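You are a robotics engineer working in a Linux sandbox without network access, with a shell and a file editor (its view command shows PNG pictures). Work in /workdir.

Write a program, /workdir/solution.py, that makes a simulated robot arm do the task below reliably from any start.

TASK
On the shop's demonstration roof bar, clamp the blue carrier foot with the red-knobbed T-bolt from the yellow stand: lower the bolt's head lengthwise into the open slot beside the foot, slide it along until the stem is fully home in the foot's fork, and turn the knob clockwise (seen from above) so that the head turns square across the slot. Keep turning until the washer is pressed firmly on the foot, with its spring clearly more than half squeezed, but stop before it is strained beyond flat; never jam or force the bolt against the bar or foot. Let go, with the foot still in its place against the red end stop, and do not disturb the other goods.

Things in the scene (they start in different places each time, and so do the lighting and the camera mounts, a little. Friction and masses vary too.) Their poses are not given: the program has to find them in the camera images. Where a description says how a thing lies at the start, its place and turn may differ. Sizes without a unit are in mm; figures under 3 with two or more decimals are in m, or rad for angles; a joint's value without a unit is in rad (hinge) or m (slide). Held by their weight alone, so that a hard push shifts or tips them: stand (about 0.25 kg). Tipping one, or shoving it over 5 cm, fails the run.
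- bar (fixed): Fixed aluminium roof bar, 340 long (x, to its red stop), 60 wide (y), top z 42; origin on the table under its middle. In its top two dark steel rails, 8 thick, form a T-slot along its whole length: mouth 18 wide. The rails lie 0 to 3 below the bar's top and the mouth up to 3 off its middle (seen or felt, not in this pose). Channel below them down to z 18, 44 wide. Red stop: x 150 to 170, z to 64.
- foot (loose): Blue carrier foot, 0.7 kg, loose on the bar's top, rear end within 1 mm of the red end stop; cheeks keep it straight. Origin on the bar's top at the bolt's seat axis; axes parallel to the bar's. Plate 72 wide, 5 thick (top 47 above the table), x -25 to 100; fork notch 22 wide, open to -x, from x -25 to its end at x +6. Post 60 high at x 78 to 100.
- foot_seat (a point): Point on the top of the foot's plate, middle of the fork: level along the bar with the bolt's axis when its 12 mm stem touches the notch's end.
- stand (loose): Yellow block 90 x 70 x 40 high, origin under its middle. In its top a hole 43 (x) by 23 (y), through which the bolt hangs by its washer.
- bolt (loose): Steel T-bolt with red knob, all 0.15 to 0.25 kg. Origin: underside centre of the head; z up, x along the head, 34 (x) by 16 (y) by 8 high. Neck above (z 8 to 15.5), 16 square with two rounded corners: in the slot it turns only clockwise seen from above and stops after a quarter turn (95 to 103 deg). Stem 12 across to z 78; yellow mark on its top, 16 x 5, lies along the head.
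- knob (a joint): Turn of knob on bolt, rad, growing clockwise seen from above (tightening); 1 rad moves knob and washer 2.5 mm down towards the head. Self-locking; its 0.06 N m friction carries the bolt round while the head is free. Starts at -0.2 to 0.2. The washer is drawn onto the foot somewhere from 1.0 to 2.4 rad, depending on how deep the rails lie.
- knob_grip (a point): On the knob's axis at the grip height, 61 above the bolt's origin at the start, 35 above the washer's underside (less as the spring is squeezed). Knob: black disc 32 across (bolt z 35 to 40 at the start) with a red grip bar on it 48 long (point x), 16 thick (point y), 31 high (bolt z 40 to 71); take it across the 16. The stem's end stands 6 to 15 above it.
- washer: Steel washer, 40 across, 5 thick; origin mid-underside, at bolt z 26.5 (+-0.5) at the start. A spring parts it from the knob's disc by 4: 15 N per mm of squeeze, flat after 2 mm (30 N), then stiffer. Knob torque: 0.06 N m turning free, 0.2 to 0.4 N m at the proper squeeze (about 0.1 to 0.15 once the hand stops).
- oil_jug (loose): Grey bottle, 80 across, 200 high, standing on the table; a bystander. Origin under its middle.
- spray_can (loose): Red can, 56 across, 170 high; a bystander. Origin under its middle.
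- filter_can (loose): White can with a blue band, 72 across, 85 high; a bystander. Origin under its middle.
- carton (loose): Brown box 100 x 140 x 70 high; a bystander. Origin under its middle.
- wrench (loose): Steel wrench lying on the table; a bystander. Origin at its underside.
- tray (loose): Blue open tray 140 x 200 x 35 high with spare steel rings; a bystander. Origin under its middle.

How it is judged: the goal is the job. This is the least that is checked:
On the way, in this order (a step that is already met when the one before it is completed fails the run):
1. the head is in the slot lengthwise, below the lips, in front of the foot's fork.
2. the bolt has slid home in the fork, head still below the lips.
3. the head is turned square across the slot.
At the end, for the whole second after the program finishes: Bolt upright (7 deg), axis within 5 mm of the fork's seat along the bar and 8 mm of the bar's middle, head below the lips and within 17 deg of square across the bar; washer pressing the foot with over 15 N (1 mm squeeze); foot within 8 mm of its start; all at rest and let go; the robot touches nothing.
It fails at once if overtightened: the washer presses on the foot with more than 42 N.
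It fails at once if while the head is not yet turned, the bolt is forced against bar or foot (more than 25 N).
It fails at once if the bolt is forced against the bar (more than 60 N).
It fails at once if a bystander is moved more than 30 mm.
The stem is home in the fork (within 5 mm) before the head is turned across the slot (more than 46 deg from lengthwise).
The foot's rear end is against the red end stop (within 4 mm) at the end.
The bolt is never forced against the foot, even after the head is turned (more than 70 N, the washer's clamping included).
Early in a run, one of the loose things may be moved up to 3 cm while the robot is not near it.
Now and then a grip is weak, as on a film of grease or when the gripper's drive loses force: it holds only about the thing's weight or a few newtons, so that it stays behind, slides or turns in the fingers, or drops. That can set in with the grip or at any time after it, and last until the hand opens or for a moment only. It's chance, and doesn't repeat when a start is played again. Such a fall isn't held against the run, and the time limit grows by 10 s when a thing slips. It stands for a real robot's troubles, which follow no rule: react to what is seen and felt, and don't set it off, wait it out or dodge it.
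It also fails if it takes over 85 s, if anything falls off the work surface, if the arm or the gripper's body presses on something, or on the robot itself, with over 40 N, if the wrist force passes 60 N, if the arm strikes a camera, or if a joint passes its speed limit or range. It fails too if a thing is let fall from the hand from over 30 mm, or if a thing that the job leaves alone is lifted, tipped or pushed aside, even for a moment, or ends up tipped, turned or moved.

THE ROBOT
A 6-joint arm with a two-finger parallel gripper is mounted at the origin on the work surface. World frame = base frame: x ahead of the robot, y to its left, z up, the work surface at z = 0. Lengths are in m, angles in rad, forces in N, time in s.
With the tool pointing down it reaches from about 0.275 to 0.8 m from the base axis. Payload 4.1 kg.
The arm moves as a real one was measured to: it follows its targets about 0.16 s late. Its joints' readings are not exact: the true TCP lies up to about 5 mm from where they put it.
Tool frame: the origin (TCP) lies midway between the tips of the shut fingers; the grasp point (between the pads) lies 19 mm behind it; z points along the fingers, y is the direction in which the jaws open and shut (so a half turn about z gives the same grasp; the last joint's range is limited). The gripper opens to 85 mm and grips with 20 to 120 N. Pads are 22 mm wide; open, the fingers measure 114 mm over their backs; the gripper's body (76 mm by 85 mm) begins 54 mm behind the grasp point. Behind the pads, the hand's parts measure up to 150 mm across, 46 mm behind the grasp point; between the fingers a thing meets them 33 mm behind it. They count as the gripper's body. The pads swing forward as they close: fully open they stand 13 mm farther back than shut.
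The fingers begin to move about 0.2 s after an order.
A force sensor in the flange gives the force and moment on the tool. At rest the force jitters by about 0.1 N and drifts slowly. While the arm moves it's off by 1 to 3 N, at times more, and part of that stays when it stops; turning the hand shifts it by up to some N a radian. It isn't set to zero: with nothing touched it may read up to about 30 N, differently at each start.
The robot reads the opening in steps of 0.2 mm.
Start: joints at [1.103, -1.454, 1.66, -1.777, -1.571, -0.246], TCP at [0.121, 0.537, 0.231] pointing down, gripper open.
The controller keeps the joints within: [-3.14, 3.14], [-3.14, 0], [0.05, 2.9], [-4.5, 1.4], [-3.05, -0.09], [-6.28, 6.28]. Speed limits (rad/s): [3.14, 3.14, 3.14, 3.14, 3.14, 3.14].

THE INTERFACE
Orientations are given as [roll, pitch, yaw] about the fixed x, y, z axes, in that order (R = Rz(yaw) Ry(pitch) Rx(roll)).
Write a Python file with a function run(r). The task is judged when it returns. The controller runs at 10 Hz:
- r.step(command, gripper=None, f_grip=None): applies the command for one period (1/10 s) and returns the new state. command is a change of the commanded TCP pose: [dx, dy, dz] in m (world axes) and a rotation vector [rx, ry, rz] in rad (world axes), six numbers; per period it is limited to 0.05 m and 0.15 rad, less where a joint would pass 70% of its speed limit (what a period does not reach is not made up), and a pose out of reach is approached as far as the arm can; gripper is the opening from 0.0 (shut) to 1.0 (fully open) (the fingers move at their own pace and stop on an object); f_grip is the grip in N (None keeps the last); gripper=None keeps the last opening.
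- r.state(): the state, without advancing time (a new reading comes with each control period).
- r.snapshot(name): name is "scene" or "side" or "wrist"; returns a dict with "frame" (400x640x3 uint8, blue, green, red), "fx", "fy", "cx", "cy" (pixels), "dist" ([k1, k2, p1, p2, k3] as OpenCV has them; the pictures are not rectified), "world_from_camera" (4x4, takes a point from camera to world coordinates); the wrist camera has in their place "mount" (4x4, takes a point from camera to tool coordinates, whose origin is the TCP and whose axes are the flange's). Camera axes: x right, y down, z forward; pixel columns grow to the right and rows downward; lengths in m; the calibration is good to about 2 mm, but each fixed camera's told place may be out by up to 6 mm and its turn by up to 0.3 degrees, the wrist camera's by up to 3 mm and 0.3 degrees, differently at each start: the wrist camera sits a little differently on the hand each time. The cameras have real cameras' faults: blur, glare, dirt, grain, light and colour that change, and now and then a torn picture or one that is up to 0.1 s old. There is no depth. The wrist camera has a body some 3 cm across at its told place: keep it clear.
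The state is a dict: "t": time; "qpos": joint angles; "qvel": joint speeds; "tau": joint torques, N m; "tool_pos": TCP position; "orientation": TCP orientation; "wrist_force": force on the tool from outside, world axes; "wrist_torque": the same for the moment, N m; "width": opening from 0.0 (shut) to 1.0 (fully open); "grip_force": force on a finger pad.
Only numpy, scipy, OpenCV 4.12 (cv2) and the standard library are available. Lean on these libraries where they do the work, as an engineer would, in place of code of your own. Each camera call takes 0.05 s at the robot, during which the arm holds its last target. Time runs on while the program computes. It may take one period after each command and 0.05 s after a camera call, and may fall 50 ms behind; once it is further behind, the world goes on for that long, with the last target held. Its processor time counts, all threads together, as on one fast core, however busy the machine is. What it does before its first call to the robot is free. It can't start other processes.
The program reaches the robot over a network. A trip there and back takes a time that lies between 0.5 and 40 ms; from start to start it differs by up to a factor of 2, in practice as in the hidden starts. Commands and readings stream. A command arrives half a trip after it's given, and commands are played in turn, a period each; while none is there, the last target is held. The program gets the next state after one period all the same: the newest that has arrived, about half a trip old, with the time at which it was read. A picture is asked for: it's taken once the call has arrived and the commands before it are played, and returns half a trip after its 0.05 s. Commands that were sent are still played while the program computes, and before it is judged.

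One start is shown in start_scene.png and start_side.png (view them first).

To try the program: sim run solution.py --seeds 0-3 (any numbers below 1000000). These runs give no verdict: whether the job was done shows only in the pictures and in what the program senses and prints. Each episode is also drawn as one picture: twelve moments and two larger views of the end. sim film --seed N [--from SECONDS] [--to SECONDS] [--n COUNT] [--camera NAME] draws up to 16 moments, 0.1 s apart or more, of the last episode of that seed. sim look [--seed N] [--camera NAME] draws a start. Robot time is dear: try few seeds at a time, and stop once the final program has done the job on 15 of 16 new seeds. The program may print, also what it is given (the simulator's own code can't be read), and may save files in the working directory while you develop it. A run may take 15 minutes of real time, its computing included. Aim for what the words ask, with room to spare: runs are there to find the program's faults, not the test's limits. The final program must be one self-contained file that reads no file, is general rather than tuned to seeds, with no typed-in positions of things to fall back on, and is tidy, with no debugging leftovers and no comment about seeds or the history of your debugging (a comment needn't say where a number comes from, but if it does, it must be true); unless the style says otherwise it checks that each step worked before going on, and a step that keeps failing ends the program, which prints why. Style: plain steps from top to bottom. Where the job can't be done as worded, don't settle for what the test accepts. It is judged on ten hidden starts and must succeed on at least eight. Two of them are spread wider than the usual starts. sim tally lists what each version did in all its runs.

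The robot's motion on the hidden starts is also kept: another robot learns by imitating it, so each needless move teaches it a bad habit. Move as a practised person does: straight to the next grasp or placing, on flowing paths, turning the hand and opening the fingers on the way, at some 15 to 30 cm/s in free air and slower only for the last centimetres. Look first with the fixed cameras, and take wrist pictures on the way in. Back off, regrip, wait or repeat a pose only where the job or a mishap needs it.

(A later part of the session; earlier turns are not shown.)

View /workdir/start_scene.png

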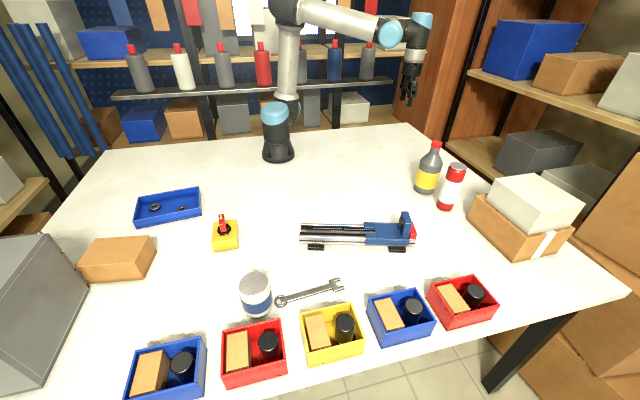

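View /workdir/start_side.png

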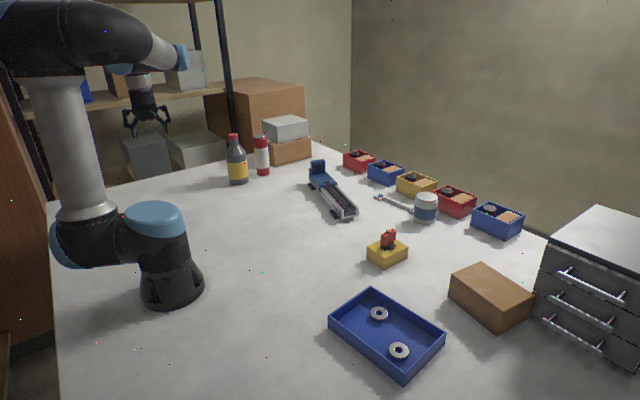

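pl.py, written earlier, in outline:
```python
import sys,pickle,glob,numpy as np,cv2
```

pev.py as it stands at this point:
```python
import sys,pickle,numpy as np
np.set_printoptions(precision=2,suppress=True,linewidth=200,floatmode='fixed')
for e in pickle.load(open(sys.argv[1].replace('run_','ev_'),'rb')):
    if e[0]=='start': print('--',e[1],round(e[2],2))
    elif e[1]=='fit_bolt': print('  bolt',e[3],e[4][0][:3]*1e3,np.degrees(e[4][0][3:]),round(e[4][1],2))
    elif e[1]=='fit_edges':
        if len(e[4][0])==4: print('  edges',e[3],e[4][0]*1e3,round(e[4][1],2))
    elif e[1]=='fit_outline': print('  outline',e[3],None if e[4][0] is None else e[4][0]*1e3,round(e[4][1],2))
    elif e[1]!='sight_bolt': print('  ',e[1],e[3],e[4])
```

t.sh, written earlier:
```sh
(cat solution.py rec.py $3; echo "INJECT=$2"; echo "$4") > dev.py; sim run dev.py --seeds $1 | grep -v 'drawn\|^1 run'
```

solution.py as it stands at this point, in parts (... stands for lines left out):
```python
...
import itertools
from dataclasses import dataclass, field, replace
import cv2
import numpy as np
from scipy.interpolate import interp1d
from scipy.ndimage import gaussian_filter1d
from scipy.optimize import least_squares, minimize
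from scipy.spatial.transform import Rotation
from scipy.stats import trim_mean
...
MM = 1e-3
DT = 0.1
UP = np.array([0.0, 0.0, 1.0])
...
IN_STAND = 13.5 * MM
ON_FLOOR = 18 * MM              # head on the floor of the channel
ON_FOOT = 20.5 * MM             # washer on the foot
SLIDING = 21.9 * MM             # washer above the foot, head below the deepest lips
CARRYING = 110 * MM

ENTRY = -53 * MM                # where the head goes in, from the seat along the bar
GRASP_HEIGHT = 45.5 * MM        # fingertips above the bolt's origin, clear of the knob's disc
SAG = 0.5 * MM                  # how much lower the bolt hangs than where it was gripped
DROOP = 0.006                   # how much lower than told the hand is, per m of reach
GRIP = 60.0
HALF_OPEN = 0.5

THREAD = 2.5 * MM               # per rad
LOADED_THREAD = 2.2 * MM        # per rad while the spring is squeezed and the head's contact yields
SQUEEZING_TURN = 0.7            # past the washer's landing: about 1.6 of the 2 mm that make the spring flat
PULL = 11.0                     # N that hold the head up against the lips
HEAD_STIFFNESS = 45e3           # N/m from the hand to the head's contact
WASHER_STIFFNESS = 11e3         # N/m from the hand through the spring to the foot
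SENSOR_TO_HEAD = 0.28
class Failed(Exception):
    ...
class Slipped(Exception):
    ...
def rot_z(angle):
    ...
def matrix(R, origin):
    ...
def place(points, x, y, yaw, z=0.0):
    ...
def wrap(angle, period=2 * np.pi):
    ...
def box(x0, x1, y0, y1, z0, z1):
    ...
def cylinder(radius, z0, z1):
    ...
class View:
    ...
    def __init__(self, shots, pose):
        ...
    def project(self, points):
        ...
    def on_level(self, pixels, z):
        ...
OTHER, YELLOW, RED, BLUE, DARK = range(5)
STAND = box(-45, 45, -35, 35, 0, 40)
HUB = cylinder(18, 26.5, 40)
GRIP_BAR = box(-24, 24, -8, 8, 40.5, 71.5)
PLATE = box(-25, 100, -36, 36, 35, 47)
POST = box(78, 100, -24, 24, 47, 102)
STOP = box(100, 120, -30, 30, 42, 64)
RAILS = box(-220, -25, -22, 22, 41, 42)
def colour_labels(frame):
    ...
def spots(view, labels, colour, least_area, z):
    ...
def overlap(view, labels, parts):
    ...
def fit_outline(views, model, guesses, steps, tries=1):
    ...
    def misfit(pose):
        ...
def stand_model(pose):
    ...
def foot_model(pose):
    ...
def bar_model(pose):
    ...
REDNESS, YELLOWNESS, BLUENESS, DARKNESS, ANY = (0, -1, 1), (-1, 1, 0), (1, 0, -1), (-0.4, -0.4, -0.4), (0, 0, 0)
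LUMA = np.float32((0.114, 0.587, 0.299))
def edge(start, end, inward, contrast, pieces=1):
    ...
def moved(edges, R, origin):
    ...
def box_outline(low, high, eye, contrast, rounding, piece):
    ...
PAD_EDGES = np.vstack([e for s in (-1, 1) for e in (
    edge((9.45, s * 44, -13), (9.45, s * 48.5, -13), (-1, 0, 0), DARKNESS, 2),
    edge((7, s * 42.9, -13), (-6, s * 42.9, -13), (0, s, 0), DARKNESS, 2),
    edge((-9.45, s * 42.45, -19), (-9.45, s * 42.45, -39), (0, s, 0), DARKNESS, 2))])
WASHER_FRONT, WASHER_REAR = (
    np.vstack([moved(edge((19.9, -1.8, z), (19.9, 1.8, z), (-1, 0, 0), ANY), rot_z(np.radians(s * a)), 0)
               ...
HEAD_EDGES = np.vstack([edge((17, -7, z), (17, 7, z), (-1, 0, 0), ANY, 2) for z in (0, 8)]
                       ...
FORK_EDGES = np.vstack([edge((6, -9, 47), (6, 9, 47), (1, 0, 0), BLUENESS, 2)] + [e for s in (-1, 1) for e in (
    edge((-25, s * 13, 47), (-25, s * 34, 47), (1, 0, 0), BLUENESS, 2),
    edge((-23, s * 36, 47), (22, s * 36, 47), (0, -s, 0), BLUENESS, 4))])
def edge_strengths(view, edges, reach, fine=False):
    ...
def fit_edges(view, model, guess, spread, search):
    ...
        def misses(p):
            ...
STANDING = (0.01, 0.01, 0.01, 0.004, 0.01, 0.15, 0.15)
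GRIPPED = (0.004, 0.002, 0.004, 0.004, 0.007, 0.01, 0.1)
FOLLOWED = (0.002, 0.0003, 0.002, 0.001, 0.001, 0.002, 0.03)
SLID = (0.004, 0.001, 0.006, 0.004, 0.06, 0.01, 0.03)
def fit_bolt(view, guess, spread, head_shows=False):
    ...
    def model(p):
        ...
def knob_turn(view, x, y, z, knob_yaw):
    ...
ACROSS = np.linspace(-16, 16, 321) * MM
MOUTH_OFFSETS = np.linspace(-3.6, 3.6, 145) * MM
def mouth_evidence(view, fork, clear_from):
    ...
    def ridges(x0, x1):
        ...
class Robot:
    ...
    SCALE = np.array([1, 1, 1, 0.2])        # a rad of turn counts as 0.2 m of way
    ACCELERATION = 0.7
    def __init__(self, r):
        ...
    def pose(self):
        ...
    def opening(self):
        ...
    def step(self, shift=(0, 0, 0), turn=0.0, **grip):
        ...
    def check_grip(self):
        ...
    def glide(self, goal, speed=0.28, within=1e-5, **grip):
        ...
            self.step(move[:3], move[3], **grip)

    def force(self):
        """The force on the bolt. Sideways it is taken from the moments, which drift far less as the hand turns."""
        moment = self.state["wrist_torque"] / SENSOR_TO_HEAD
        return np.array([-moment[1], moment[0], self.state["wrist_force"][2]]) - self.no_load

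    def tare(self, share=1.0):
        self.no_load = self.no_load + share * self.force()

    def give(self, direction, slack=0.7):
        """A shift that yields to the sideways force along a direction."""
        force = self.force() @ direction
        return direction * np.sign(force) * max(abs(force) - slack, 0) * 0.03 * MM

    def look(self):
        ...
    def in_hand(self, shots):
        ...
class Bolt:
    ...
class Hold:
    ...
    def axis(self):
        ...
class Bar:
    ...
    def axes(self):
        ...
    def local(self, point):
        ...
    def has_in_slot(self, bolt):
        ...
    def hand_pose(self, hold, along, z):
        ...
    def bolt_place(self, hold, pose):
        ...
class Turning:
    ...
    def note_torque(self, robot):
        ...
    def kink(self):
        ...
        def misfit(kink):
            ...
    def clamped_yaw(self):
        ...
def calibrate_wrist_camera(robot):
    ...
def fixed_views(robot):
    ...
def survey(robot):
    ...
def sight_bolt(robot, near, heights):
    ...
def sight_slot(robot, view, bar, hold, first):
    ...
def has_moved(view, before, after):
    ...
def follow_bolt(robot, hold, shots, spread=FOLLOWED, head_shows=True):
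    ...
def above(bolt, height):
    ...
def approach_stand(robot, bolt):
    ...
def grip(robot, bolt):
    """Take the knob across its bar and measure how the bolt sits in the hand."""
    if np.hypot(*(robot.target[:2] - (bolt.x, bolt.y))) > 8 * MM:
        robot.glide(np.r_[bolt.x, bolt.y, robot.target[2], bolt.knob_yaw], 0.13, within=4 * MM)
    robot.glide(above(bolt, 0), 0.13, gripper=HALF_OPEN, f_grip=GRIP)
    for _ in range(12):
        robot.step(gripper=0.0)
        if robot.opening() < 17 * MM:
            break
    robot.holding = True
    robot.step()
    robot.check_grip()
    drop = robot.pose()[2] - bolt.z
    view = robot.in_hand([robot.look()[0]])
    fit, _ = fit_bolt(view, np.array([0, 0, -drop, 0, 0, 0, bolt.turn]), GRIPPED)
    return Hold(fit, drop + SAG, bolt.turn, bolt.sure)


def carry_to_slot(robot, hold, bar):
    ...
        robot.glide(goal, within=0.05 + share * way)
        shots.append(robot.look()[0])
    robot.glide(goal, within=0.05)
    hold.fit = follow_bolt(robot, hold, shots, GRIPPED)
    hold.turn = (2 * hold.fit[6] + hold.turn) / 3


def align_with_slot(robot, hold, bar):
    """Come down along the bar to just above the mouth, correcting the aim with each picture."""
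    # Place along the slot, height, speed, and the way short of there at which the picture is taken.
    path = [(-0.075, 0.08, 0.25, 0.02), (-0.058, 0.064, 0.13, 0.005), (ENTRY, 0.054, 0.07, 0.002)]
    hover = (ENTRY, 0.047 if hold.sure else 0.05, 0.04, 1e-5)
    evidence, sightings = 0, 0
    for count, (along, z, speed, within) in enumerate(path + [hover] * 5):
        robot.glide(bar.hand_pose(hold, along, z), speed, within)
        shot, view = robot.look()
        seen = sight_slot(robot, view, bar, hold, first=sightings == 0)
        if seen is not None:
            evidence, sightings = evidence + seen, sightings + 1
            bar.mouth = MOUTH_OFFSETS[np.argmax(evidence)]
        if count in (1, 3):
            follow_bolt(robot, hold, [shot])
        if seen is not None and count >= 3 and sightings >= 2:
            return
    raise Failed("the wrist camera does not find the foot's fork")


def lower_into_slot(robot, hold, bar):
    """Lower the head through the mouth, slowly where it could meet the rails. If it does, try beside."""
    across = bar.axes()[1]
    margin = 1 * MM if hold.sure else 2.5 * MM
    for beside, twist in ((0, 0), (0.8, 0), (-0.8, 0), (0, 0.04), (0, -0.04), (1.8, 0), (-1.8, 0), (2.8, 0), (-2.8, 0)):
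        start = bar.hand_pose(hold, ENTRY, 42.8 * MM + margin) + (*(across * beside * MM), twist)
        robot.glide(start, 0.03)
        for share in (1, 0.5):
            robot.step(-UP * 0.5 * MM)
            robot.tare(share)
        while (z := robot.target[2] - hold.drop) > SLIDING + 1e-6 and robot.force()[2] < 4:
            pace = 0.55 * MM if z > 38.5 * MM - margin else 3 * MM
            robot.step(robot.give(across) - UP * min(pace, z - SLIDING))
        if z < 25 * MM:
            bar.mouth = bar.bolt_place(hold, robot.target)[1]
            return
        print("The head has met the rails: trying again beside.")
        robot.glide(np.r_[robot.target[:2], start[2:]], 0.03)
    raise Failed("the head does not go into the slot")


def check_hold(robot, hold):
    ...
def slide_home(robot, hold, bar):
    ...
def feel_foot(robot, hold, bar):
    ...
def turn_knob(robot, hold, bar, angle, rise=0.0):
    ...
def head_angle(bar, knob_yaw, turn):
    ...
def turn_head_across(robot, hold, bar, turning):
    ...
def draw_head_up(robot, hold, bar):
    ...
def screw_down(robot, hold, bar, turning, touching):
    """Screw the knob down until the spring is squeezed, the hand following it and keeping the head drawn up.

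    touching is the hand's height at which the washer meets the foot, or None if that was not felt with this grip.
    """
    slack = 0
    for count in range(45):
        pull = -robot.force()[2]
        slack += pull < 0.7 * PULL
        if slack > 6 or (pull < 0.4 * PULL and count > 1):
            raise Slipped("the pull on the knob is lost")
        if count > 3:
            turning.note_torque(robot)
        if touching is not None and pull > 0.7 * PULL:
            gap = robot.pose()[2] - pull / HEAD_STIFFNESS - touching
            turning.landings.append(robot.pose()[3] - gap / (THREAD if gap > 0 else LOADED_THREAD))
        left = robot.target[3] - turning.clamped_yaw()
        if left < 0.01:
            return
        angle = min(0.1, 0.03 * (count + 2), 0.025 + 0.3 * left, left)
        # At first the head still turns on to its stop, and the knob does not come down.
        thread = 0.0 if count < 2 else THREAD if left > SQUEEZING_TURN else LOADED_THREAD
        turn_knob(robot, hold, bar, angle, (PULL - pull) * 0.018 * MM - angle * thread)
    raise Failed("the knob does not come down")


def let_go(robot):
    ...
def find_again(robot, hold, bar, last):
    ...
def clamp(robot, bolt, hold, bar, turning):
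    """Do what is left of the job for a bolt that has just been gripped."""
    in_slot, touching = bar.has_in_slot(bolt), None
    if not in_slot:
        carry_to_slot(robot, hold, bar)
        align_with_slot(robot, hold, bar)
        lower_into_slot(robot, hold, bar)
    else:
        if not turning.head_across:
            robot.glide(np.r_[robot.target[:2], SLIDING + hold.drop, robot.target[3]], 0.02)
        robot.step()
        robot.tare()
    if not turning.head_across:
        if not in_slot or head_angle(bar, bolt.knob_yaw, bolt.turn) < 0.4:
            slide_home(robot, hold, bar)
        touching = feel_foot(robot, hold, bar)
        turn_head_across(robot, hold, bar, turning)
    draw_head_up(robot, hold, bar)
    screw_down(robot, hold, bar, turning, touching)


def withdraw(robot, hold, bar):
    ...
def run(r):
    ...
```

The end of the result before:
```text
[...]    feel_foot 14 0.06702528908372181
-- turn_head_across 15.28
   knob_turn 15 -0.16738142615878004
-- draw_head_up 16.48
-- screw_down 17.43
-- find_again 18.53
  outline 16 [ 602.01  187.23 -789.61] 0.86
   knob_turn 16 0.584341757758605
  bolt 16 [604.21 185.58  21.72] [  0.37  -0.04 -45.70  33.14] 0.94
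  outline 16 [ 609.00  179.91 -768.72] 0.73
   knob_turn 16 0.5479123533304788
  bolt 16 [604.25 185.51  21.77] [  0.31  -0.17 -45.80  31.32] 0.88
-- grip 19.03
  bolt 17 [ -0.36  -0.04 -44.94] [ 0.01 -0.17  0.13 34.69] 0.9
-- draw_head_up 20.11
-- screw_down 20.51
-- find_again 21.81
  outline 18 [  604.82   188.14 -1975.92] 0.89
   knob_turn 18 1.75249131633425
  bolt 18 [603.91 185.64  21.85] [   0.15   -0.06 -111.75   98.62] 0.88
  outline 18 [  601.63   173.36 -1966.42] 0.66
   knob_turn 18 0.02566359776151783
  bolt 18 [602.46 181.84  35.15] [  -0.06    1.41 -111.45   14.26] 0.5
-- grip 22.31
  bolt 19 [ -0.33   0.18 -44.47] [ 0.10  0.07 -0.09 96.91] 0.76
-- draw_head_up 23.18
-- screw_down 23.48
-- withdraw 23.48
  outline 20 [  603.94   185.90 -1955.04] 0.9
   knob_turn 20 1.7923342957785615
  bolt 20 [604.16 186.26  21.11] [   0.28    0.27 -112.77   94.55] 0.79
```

```bash
cd /workdir && cat dbg.py; cat > mo.py <<'E'
import sys
exec(open('dbg2.py').read())
log,pics=load(sys.argv[1]); ev=load(sys.argv[1].replace('run_','ev_'))
from pl import plot
o=[];tot=0
for e in ev:
    if e[0]=='out' and e[1]=='fit_edges' and e[2]=='align_with_slot' and len(e[4][0])==4:
        k=e[3]; rb=robot_at(pics,k); _,v=rb.look(); fork=e[4][0]
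        evd=mouth_evidence(v,fork,-0.034); tot=tot+evd
        print(k,fork*1e3,MOUTH_OFFSETS[evd.argmax()]*1e3,evd.max(),MOUTH_OFFSETS[tot.argmax()]*1e3)
        g=np.stack(np.broadcast_arrays(np.arange(30,-70,-0.2)[:,None]*MM,np.arange(45,-45,-0.2)*MM,40.5*MM),-1)
        px=v.project(place(g,*fork)).reshape(*g.shape[:2],2).astype('f4')
        im=cv2.remap(v.frame,px,None,cv2.INTER_CUBIC); im=(255*(im/255)**0.6).astype('u1')
        m=float(sys.argv[2])
        for s in(-9,9): cv2.line(im,(int((45-m-s)*5),0),(int((45-m-s)*5),60),(0,255,0))
        o.append(np.vstack([im,plot(-MOUTH_OFFSETS*1e3,[('ev',evd,(0,0,255))],str(k),w=450,h=200)]))
cv2.imwrite('m.png',np.hstack(o))
E
python3 mo.py data/run_11919520_361.pkl 1.75
```

View /workdir/m.png

```text
import pickle,glob,time
np.set_printoptions(precision=2,suppress=True,linewidth=200,floatmode='fixed')
def draw(view,edges,x0,y0,w,h,k=4,g=.6):
    im=((view.frame/255)**g*255).astype('u1')
    a=cv2.resize(im[y0:y0+h,x0:x0+w],None,fx=k,fy=k,interpolation=cv2.INTER_CUBIC)
    for p,q in view.project(edges[:,:2]).reshape(-1,2,2):
        cv2.line(a,*[tuple((((z-(x0,y0)+.5)*k-.5)*16).astype(int).tolist()) for z in(p,q)],(0,255,0),1,cv2.LINE_AA,4)
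    return a
def mosaic(o,n,name='m.png'):
    o=list(o)
    while len(o)%n:o.append(o[0]*0)
    cv2.imwrite(name,np.vstack([np.hstack(o[i:i+n]) for i in range(0,len(o),n)]))
def toolT(s):
    T=np.eye(4);T[:3,:3]=Rotation.from_euler('xyz',s['orientation']).as_matrix();T[:3,3]=s['tool_pos'];return T
9 [ 606.69  187.93 1537.66    0.07] 2.8000000000000003 3.1340516031092394 2.8000000000000003
10 [ 606.33  194.26 1537.96   -1.28] 2.4 4.832732844507096 2.6000000000000005
11 [ 605.92  186.66 1529.30    4.02] 2.5000000000000004 4.98565647726423 2.5000000000000004
12 [ 605.94  186.38 1528.04    3.97] 2.5000000000000004 4.1570909560784255 2.5000000000000004
```

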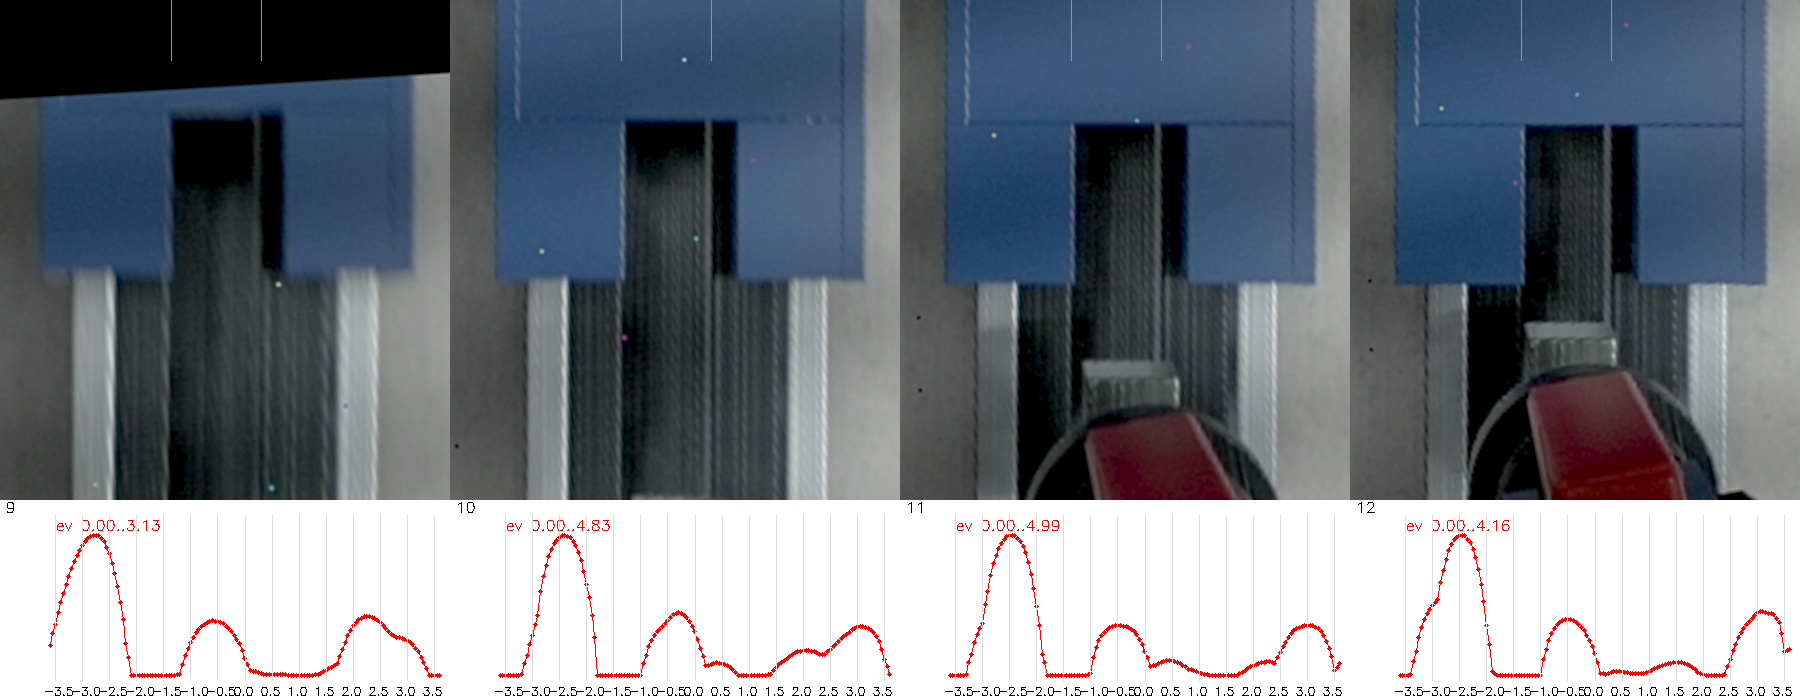

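```bash
cd /workdir && for f in old/ev_11574489_291 old/ev_11965065_297 old/ev_11579364_295 old/ev_11697061_306 old/ev_11873668_295 old/ev_11819741_310 old/ev_11651603_299 old/ev_11761306_328 old/ev_11875039_386 data/ev_11756072_385; do echo $f; python3 pev.py $f.pkl | sed -n '/approach_stand/,/lower_into/p' | grep 'edges\|bolt' | tail -9; done
```

```text
old/ev_11574489_291
  bolt 3 [ 499.05 -167.67    3.25] [-0.01  0.32 26.47 -7.42] 0.91
  bolt 4 [ 495.92 -158.58   15.62] [-0.09  0.25 27.00 -7.23] 0.97
  bolt 5 [ -0.35  -0.36 -46.36] [-0.13 -0.13  0.08 -6.77] 0.86
  bolt 8 [ -0.44  -0.32 -46.34] [-0.07 -0.08  0.06 -6.80] 0.86
  edges 9 [ 573.53  263.09 1417.50    2.62] 0.57
  edges 10 [ 573.75  261.69 1408.07    3.86] 1.0
  bolt 10 [  0.68  -0.15 -44.69] [-0.07 -0.09  0.06 -7.49] 0.9
  edges 11 [ 573.69  262.36 1406.42    3.60] 1.0
  bolt 11 [  0.83  -0.18 -44.53] [-0.10 -0.09  0.05 -7.29] 1.0
old/ev_11965065_297
  bolt 3 [ 534.90 -140.25   10.32] [ -0.12   0.53 -18.62  10.42] 0.82
  bolt 4 [ 536.89 -140.31    8.47] [ -0.30  -0.10 -18.91  10.20] 0.94
  bolt 5 [ -0.61  -0.21 -45.34] [-0.11 -0.13  0.21  9.08] 1.0
  bolt 8 [ -0.68  -0.18 -45.46] [-0.06 -0.13  0.21  9.06] 0.97
  edges 9 [ 563.63  188.11 1754.36    1.17] 0.93
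  edges 10 [ 563.63  188.31 1746.51    1.78] 1.0
  bolt 10 [  0.61  -0.07 -43.73] [-0.05 -0.14  0.23  9.01] 0.9
  edges 11 [ 563.77  188.14 1746.11    2.44] 1.0
  bolt 11 [  0.61  -0.07 -43.70] [-0.04 -0.14  0.24  8.86] 0.9
old/ev_11579364_295
  bolt 3 [ 478.85 -124.66   13.95] [-0.05  0.09 13.65 -6.07] 0.91
  bolt 4 [ 479.16 -125.07   13.77] [-0.08 -0.19 14.43 -5.10] 0.97
  bolt 5 [ -0.76  -0.39 -46.57] [-0.12 -0.07  0.37 -4.76] 0.86
  bolt 8 [ -0.62  -0.25 -46.41] [ 0.02 -0.10  0.24 -3.72] 0.86
  edges 9 [ 684.11   71.14 1400.24    2.82] 1.0
  edges 10 [ 683.94   72.30 1405.53    3.56] 1.0
  bolt 10 [  0.18  -0.06 -45.44] [ 0.02 -0.12  0.25 -5.53] 0.97
  edges 11 [ 683.68   71.96 1404.23    3.84] 1.0
  bolt 11 [  0.27  -0.02 -45.32] [ 0.01 -0.11  0.25 -4.94] 0.93
old/ev_11697061_306
  bolt 3 [ 367.85 -342.45   11.55] [ 0.10  0.23 -7.22  4.40] 0.88
  bolt 4 [ 368.47 -341.60   14.56] [-0.01  0.07 -8.18  3.70] 0.91
  bolt 5 [ -0.48  -0.12 -45.81] [ 0.12 -0.28  0.23  2.33] 0.9
  bolt 8 [ -0.34  -0.14 -45.64] [ 0.20 -0.34  0.30  4.20] 0.93
  edges 9 [ 649.79   89.78 1379.35    0.19] 0.86
  edges 10 [ 648.97   89.76 1378.13    3.57] 1.0
  bolt 10 [  0.16   0.02 -44.99] [ 0.20 -0.36  0.32  3.09] 0.97
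  edges 11 [ 648.84   89.44 1377.49    3.48] 1.0
  bolt 11 [  0.39   0.10 -44.72] [ 0.20 -0.36  0.32  3.51] 0.93
old/ev_11873668_295
  bolt 3 [ 670.24 -188.24   12.96] [-0.51 -0.10 51.51 -2.24] 0.88
  bolt 4 [ 670.34 -188.02   14.85] [-0.17 -0.16 50.46 -1.45] 0.91
  bolt 5 [ -0.60  -0.36 -44.83] [-0.19  0.02  0.27 -1.86] 1.0
  bolt 8 [ -0.09  -0.10 -44.53] [-0.01 -0.20  0.20 -0.85] 1.0
  edges 9 [ 513.41   87.75 1311.12    0.44] 0.79
  edges 10 [ 514.61   87.60 1297.24    2.04] 1.0
  bolt 10 [  0.06  -0.01 -44.65] [ 0.00 -0.22  0.19 -2.11] 0.97
  edges 11 [ 514.52   87.30 1294.08    2.88] 1.0
  bolt 11 [  0.39  -0.05 -44.21] [ 0.00 -0.22  0.23 -0.68] 0.9
old/ev_11819741_310
  bolt 3 [ 466.17 -302.05   12.60] [  0.22   0.39 155.28   3.69] 0.97
  bolt 4 [ 466.25 -301.20   12.91] [  0.13   0.32 155.25  -3.14] 0.94
  bolt 5 [ -0.65  -0.31 -46.07] [ 0.01  0.93  0.08 -2.31] 0.95
  bolt 8 [  0.75   0.12 -45.05] [ 0.13  0.41 -0.09 -0.98] 0.97
  edges 9 [ 651.64  164.30 1777.76    0.57] 1.0
  edges 10 [ 650.35  163.93 1785.80    3.18] 1.0
  bolt 10 [  1.02   0.19 -44.88] [ 0.16  0.40 -0.09 -0.61] 0.79
  edges 11 [ 649.55  165.96 1788.48    0.52] 1.0
  bolt 11 [  1.03   0.18 -44.78] [ 0.17  0.41 -0.10 -0.50] 0.83
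old/ev_11651603_299
  bolt 3 [ 521.84 -175.74    9.51] [ 0.03  0.11 22.48 -5.13] 0.97
  bolt 4 [ 522.76 -173.54   15.31] [ 0.12  0.08 22.47 -5.74] 0.94
  bolt 5 [ -0.50  -0.29 -45.59] [-0.07 -0.07  0.00 -4.79] 0.95
  bolt 8 [ -0.49  -0.21 -45.65] [ 0.01 -0.12 -0.14 -3.98] 0.86
  edges 9 [ 604.11  245.41 1307.32    2.21] 0.64
  edges 10 [ 604.32  244.49 1298.20    2.68] 1.0
  bolt 10 [  0.16  -0.03 -44.93] [ 0.03 -0.13 -0.12 -3.92] 0.83
  edges 11 [ 604.22  244.24 1297.56    2.93] 1.0
  bolt 11 [  0.29  -0.06 -44.75] [ 0.04 -0.12 -0.10 -3.87] 0.93
old/ev_11761306_328
  bolt 4 [ 601.48 -336.72   15.41] [ -0.30  -0.24  -3.38 -10.32] 0.94
  bolt 5 [ -0.59  -0.23 -44.67] [ -0.16  -0.28   0.26 -12.38] 0.95
  bolt 8 [ -0.76  -0.16 -44.98] [-0.05 -0.22  0.09 -9.32] 0.97
  edges 9 [ 696.05   21.06 1500.30    3.30] 0.86
  edges 10 [ 696.08   20.19 1491.74    4.24] 1.0
  bolt 10 [ -0.61  -0.14 -44.47] [-0.03 -0.23  0.11 -9.64] 0.9
  edges 11 [ 696.00   20.92 1490.90    3.70] 0.93
  edges 12 [ 696.01   20.80 1491.41    3.75] 1.0
  bolt 12 [  0.08  -0.08 -43.84] [-0.05 -0.24  0.12 -9.77] 0.83
old/ev_11875039_386
  bolt 7 [ 593.92 -306.93   33.51] [-0.85  0.08  2.79 17.14] 0.76
  bolt 8 [ -0.51  -0.01 -44.70] [ 0.10 -0.02  0.22  9.62] 1.0
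  bolt 11 [ -0.27   0.11 -45.05] [ 0.25 -0.39  0.10 10.28] 1.0
  edges 12 [ 639.25  208.18 1485.59    2.86] 1.0
  edges 13 [ 639.41  208.18 1482.83    2.95] 1.0
  bolt 13 [ -0.01   0.18 -44.90] [ 0.26 -0.40  0.14  9.60] 0.93
  edges 14 [ 639.35  208.00 1480.66    2.94] 1.0
  edges 15 [ 639.27  207.94 1478.66    2.87] 1.0
  bolt 15 [  0.07   0.18 -44.79] [ 0.26 -0.40  0.14  9.69] 0.93
data/ev_11756072_385
  bolt 4 [ 455.37 -290.31   14.97] [  0.07  -0.30 140.00  -8.76] 0.94
  bolt 5 [ -1.03  -0.47 -46.33] [-0.15 -0.02  0.09 -8.37] 0.86
  bolt 8 [ -0.87  -0.16 -46.10] [ 0.10 -0.05 -0.05 -7.61] 0.86
  edges 9 [ 603.04  204.47 1314.40    2.66] 0.93
  edges 10 [ 602.37  204.32 1321.31    3.09] 1.0
  bolt 10 [ -0.61  -0.10 -45.80] [ 0.11 -0.05 -0.07 -9.75] 0.93
  edges 11 [ 602.27  204.11 1321.30    3.15] 0.93
  edges 12 [ 602.24  204.04 1320.52    3.06] 1.0
  bolt 12 [ -0.47  -0.13 -45.65] [ 0.10 -0.04 -0.03 -9.40] 0.86
```

```bash
cd /workdir && python3 - <<'E'
s=open('solution.py').read()
def rep(a,b):
    global s
    assert s.count(a)==1,(s.count(a),a); s=s.replace(a,b)
a=s.index("    for beside, twist in ((0, 0)"); b=s.index('    raise Failed("the head does not go into')
s=s[:a]+'''    aim = bar.hand_pose(hold, ENTRY, 42.8 * MM + margin)
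    robot.glide(aim, 0.03)
    for share in (1, 0.5):
        robot.step(-UP * 0.5 * MM)
        robot.tare(share)
    for beside, twist in ((0, 0), (0.8, 0), (-0.8, 0), (0, 0.04), (0, -0.04), (1.8, 0), (-1.8, 0), (2.8, 0), (-2.8, 0)):
        robot.glide(np.r_[aim[:2] + across[:2] * beside * MM, robot.target[2], aim[3] + twist], 0.03)
        while (z := robot.target[2] - hold.drop) > SLIDING + 1e-6 and robot.force()[2] < 4:
            pace = 0.55 * MM if z > 38.5 * MM - margin else 3 * MM
            robot.step(robot.give(across) - UP * min(pace, z - SLIDING))
        if z < 25 * MM:
            bar.mouth = bar.bolt_place(hold, robot.target)[1]
            return
        print("The head has met the rails: trying again beside.")
        robot.step(UP * (robot.pose()[2] + 1 * MM - robot.target[2]))
        robot.step()
'''+s[b:]
rep('''        robot.step(gripper=0.0)
        if robot.opening() < 17 * MM:
            break
''','''        robot.step(gripper=0.0)
        if robot.opening() < 17 * MM:
            break
        if robot.opening() > 25 * MM:
            robot.tare(weight=BOLT_WEIGHT)
''')
rep('''    def tare(self, share=1.0):
        self.no_load = self.no_load + share * self.force()
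''','''    def tare(self, share=1.0, weight=0.0):
        """Take the present force, or a share of it, as none; weight is what the hand is about to take up."""
        self.no_load = self.no_load + share * self.force() - weight * UP
''')
rep('''HALF_OPEN = 0.5
''','''HALF_OPEN = 0.5
BOLT_WEIGHT = 2.0
''')
rep('''    else:
        if not turning.head_across:
            robot.glide(np.r_[robot.target[:2], SLIDING + hold.drop, robot.target[3]], 0.02)
        robot.step()
        robot.tare()
''','''    elif not turning.head_across:
        robot.glide(np.r_[robot.target[:2], SLIDING + hold.drop, robot.target[3]], 0.02)
''')
rep('''        if count > 3:
            turning.note_torque(robot)
''','''        if count > 3 and pull > 0.7 * PULL:
            turning.note_torque(robot)
''')
open('solution.py','w').write(s)
E
bash t.sh 18 "[('draw_head_up',2,0.2,3)]" probe.py; bash t.sh 19 "[('screw_down',9,0.2,999)]" probe.py
```

```text
seed 18: ran (36.34 s, 0.22 s of it while the program computed)
  peaks (forces smoothed over 0.04 s; joint_speed as a share of its limit): {'wrist_N': 16.52, 'joint_speed': 0.44}
  printed:
    touch err -0.11 mouth 0.80 turn -0.135 axis [-0.9  -0.18  0.  ]
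    INJECT draw_head_up 2 0.2 3 t=16.1
    Gripping afresh: the lips are not felt above the head.
    past kink 0.71 past height nan landings []
    Clamped: -0.8 mm from the seat, head at 98 deg to the slot.
    PROBE knob 93.25 93.23 foot 49.93 49.55  squeeze 1.50
    survey@0.0 approa@0.0 grip@4.9 carry_@5.8 align_@7.9 lower_@9.2 slide_@11.3 feel_f@13.6 turn_h@14.8 draw_h@16.0 find_a@17.2 grip@17.7 draw_h@18.5 screw_@19.7 withdr@22.5
    data/run_11756072_338.pkl
seed 19: ran (34.17 s, 0.28 s of it while the program computed)
  peaks (forces smoothed over 0.04 s; joint_speed as a share of its limit): {'wrist_N': 19.83, 'joint_speed': 0.45}
  printed:
    touch err 0.08 mouth 2.39 turn -0.171 axis [-0.55 -0.18  0.  ]
    INJECT screw_down 9 0.2 999 t=15.9
    Gripping afresh: the pull on the knob is lost.
    past kink 0.64 past height 0.76 landings [0.92 0.87 0.8  0.76]
    Clamped: -0.7 mm from the seat, head at 101 deg to the slot.
    PROBE knob 93.20 93.22 foot 49.86 49.58  squeeze 1.51
    survey@0.0 approa@0.0 grip@3.9 carry_@4.7 align_@6.3 lower_@7.5 slide_@9.6 feel_f@11.9 turn_h@13.0 draw_h@14.2 screw_@15.2 find_a@16.2 grip@16.8 draw_h@17.7 screw_@18.5 withdr@20.3
    data/run_11919520_316.pkl
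```

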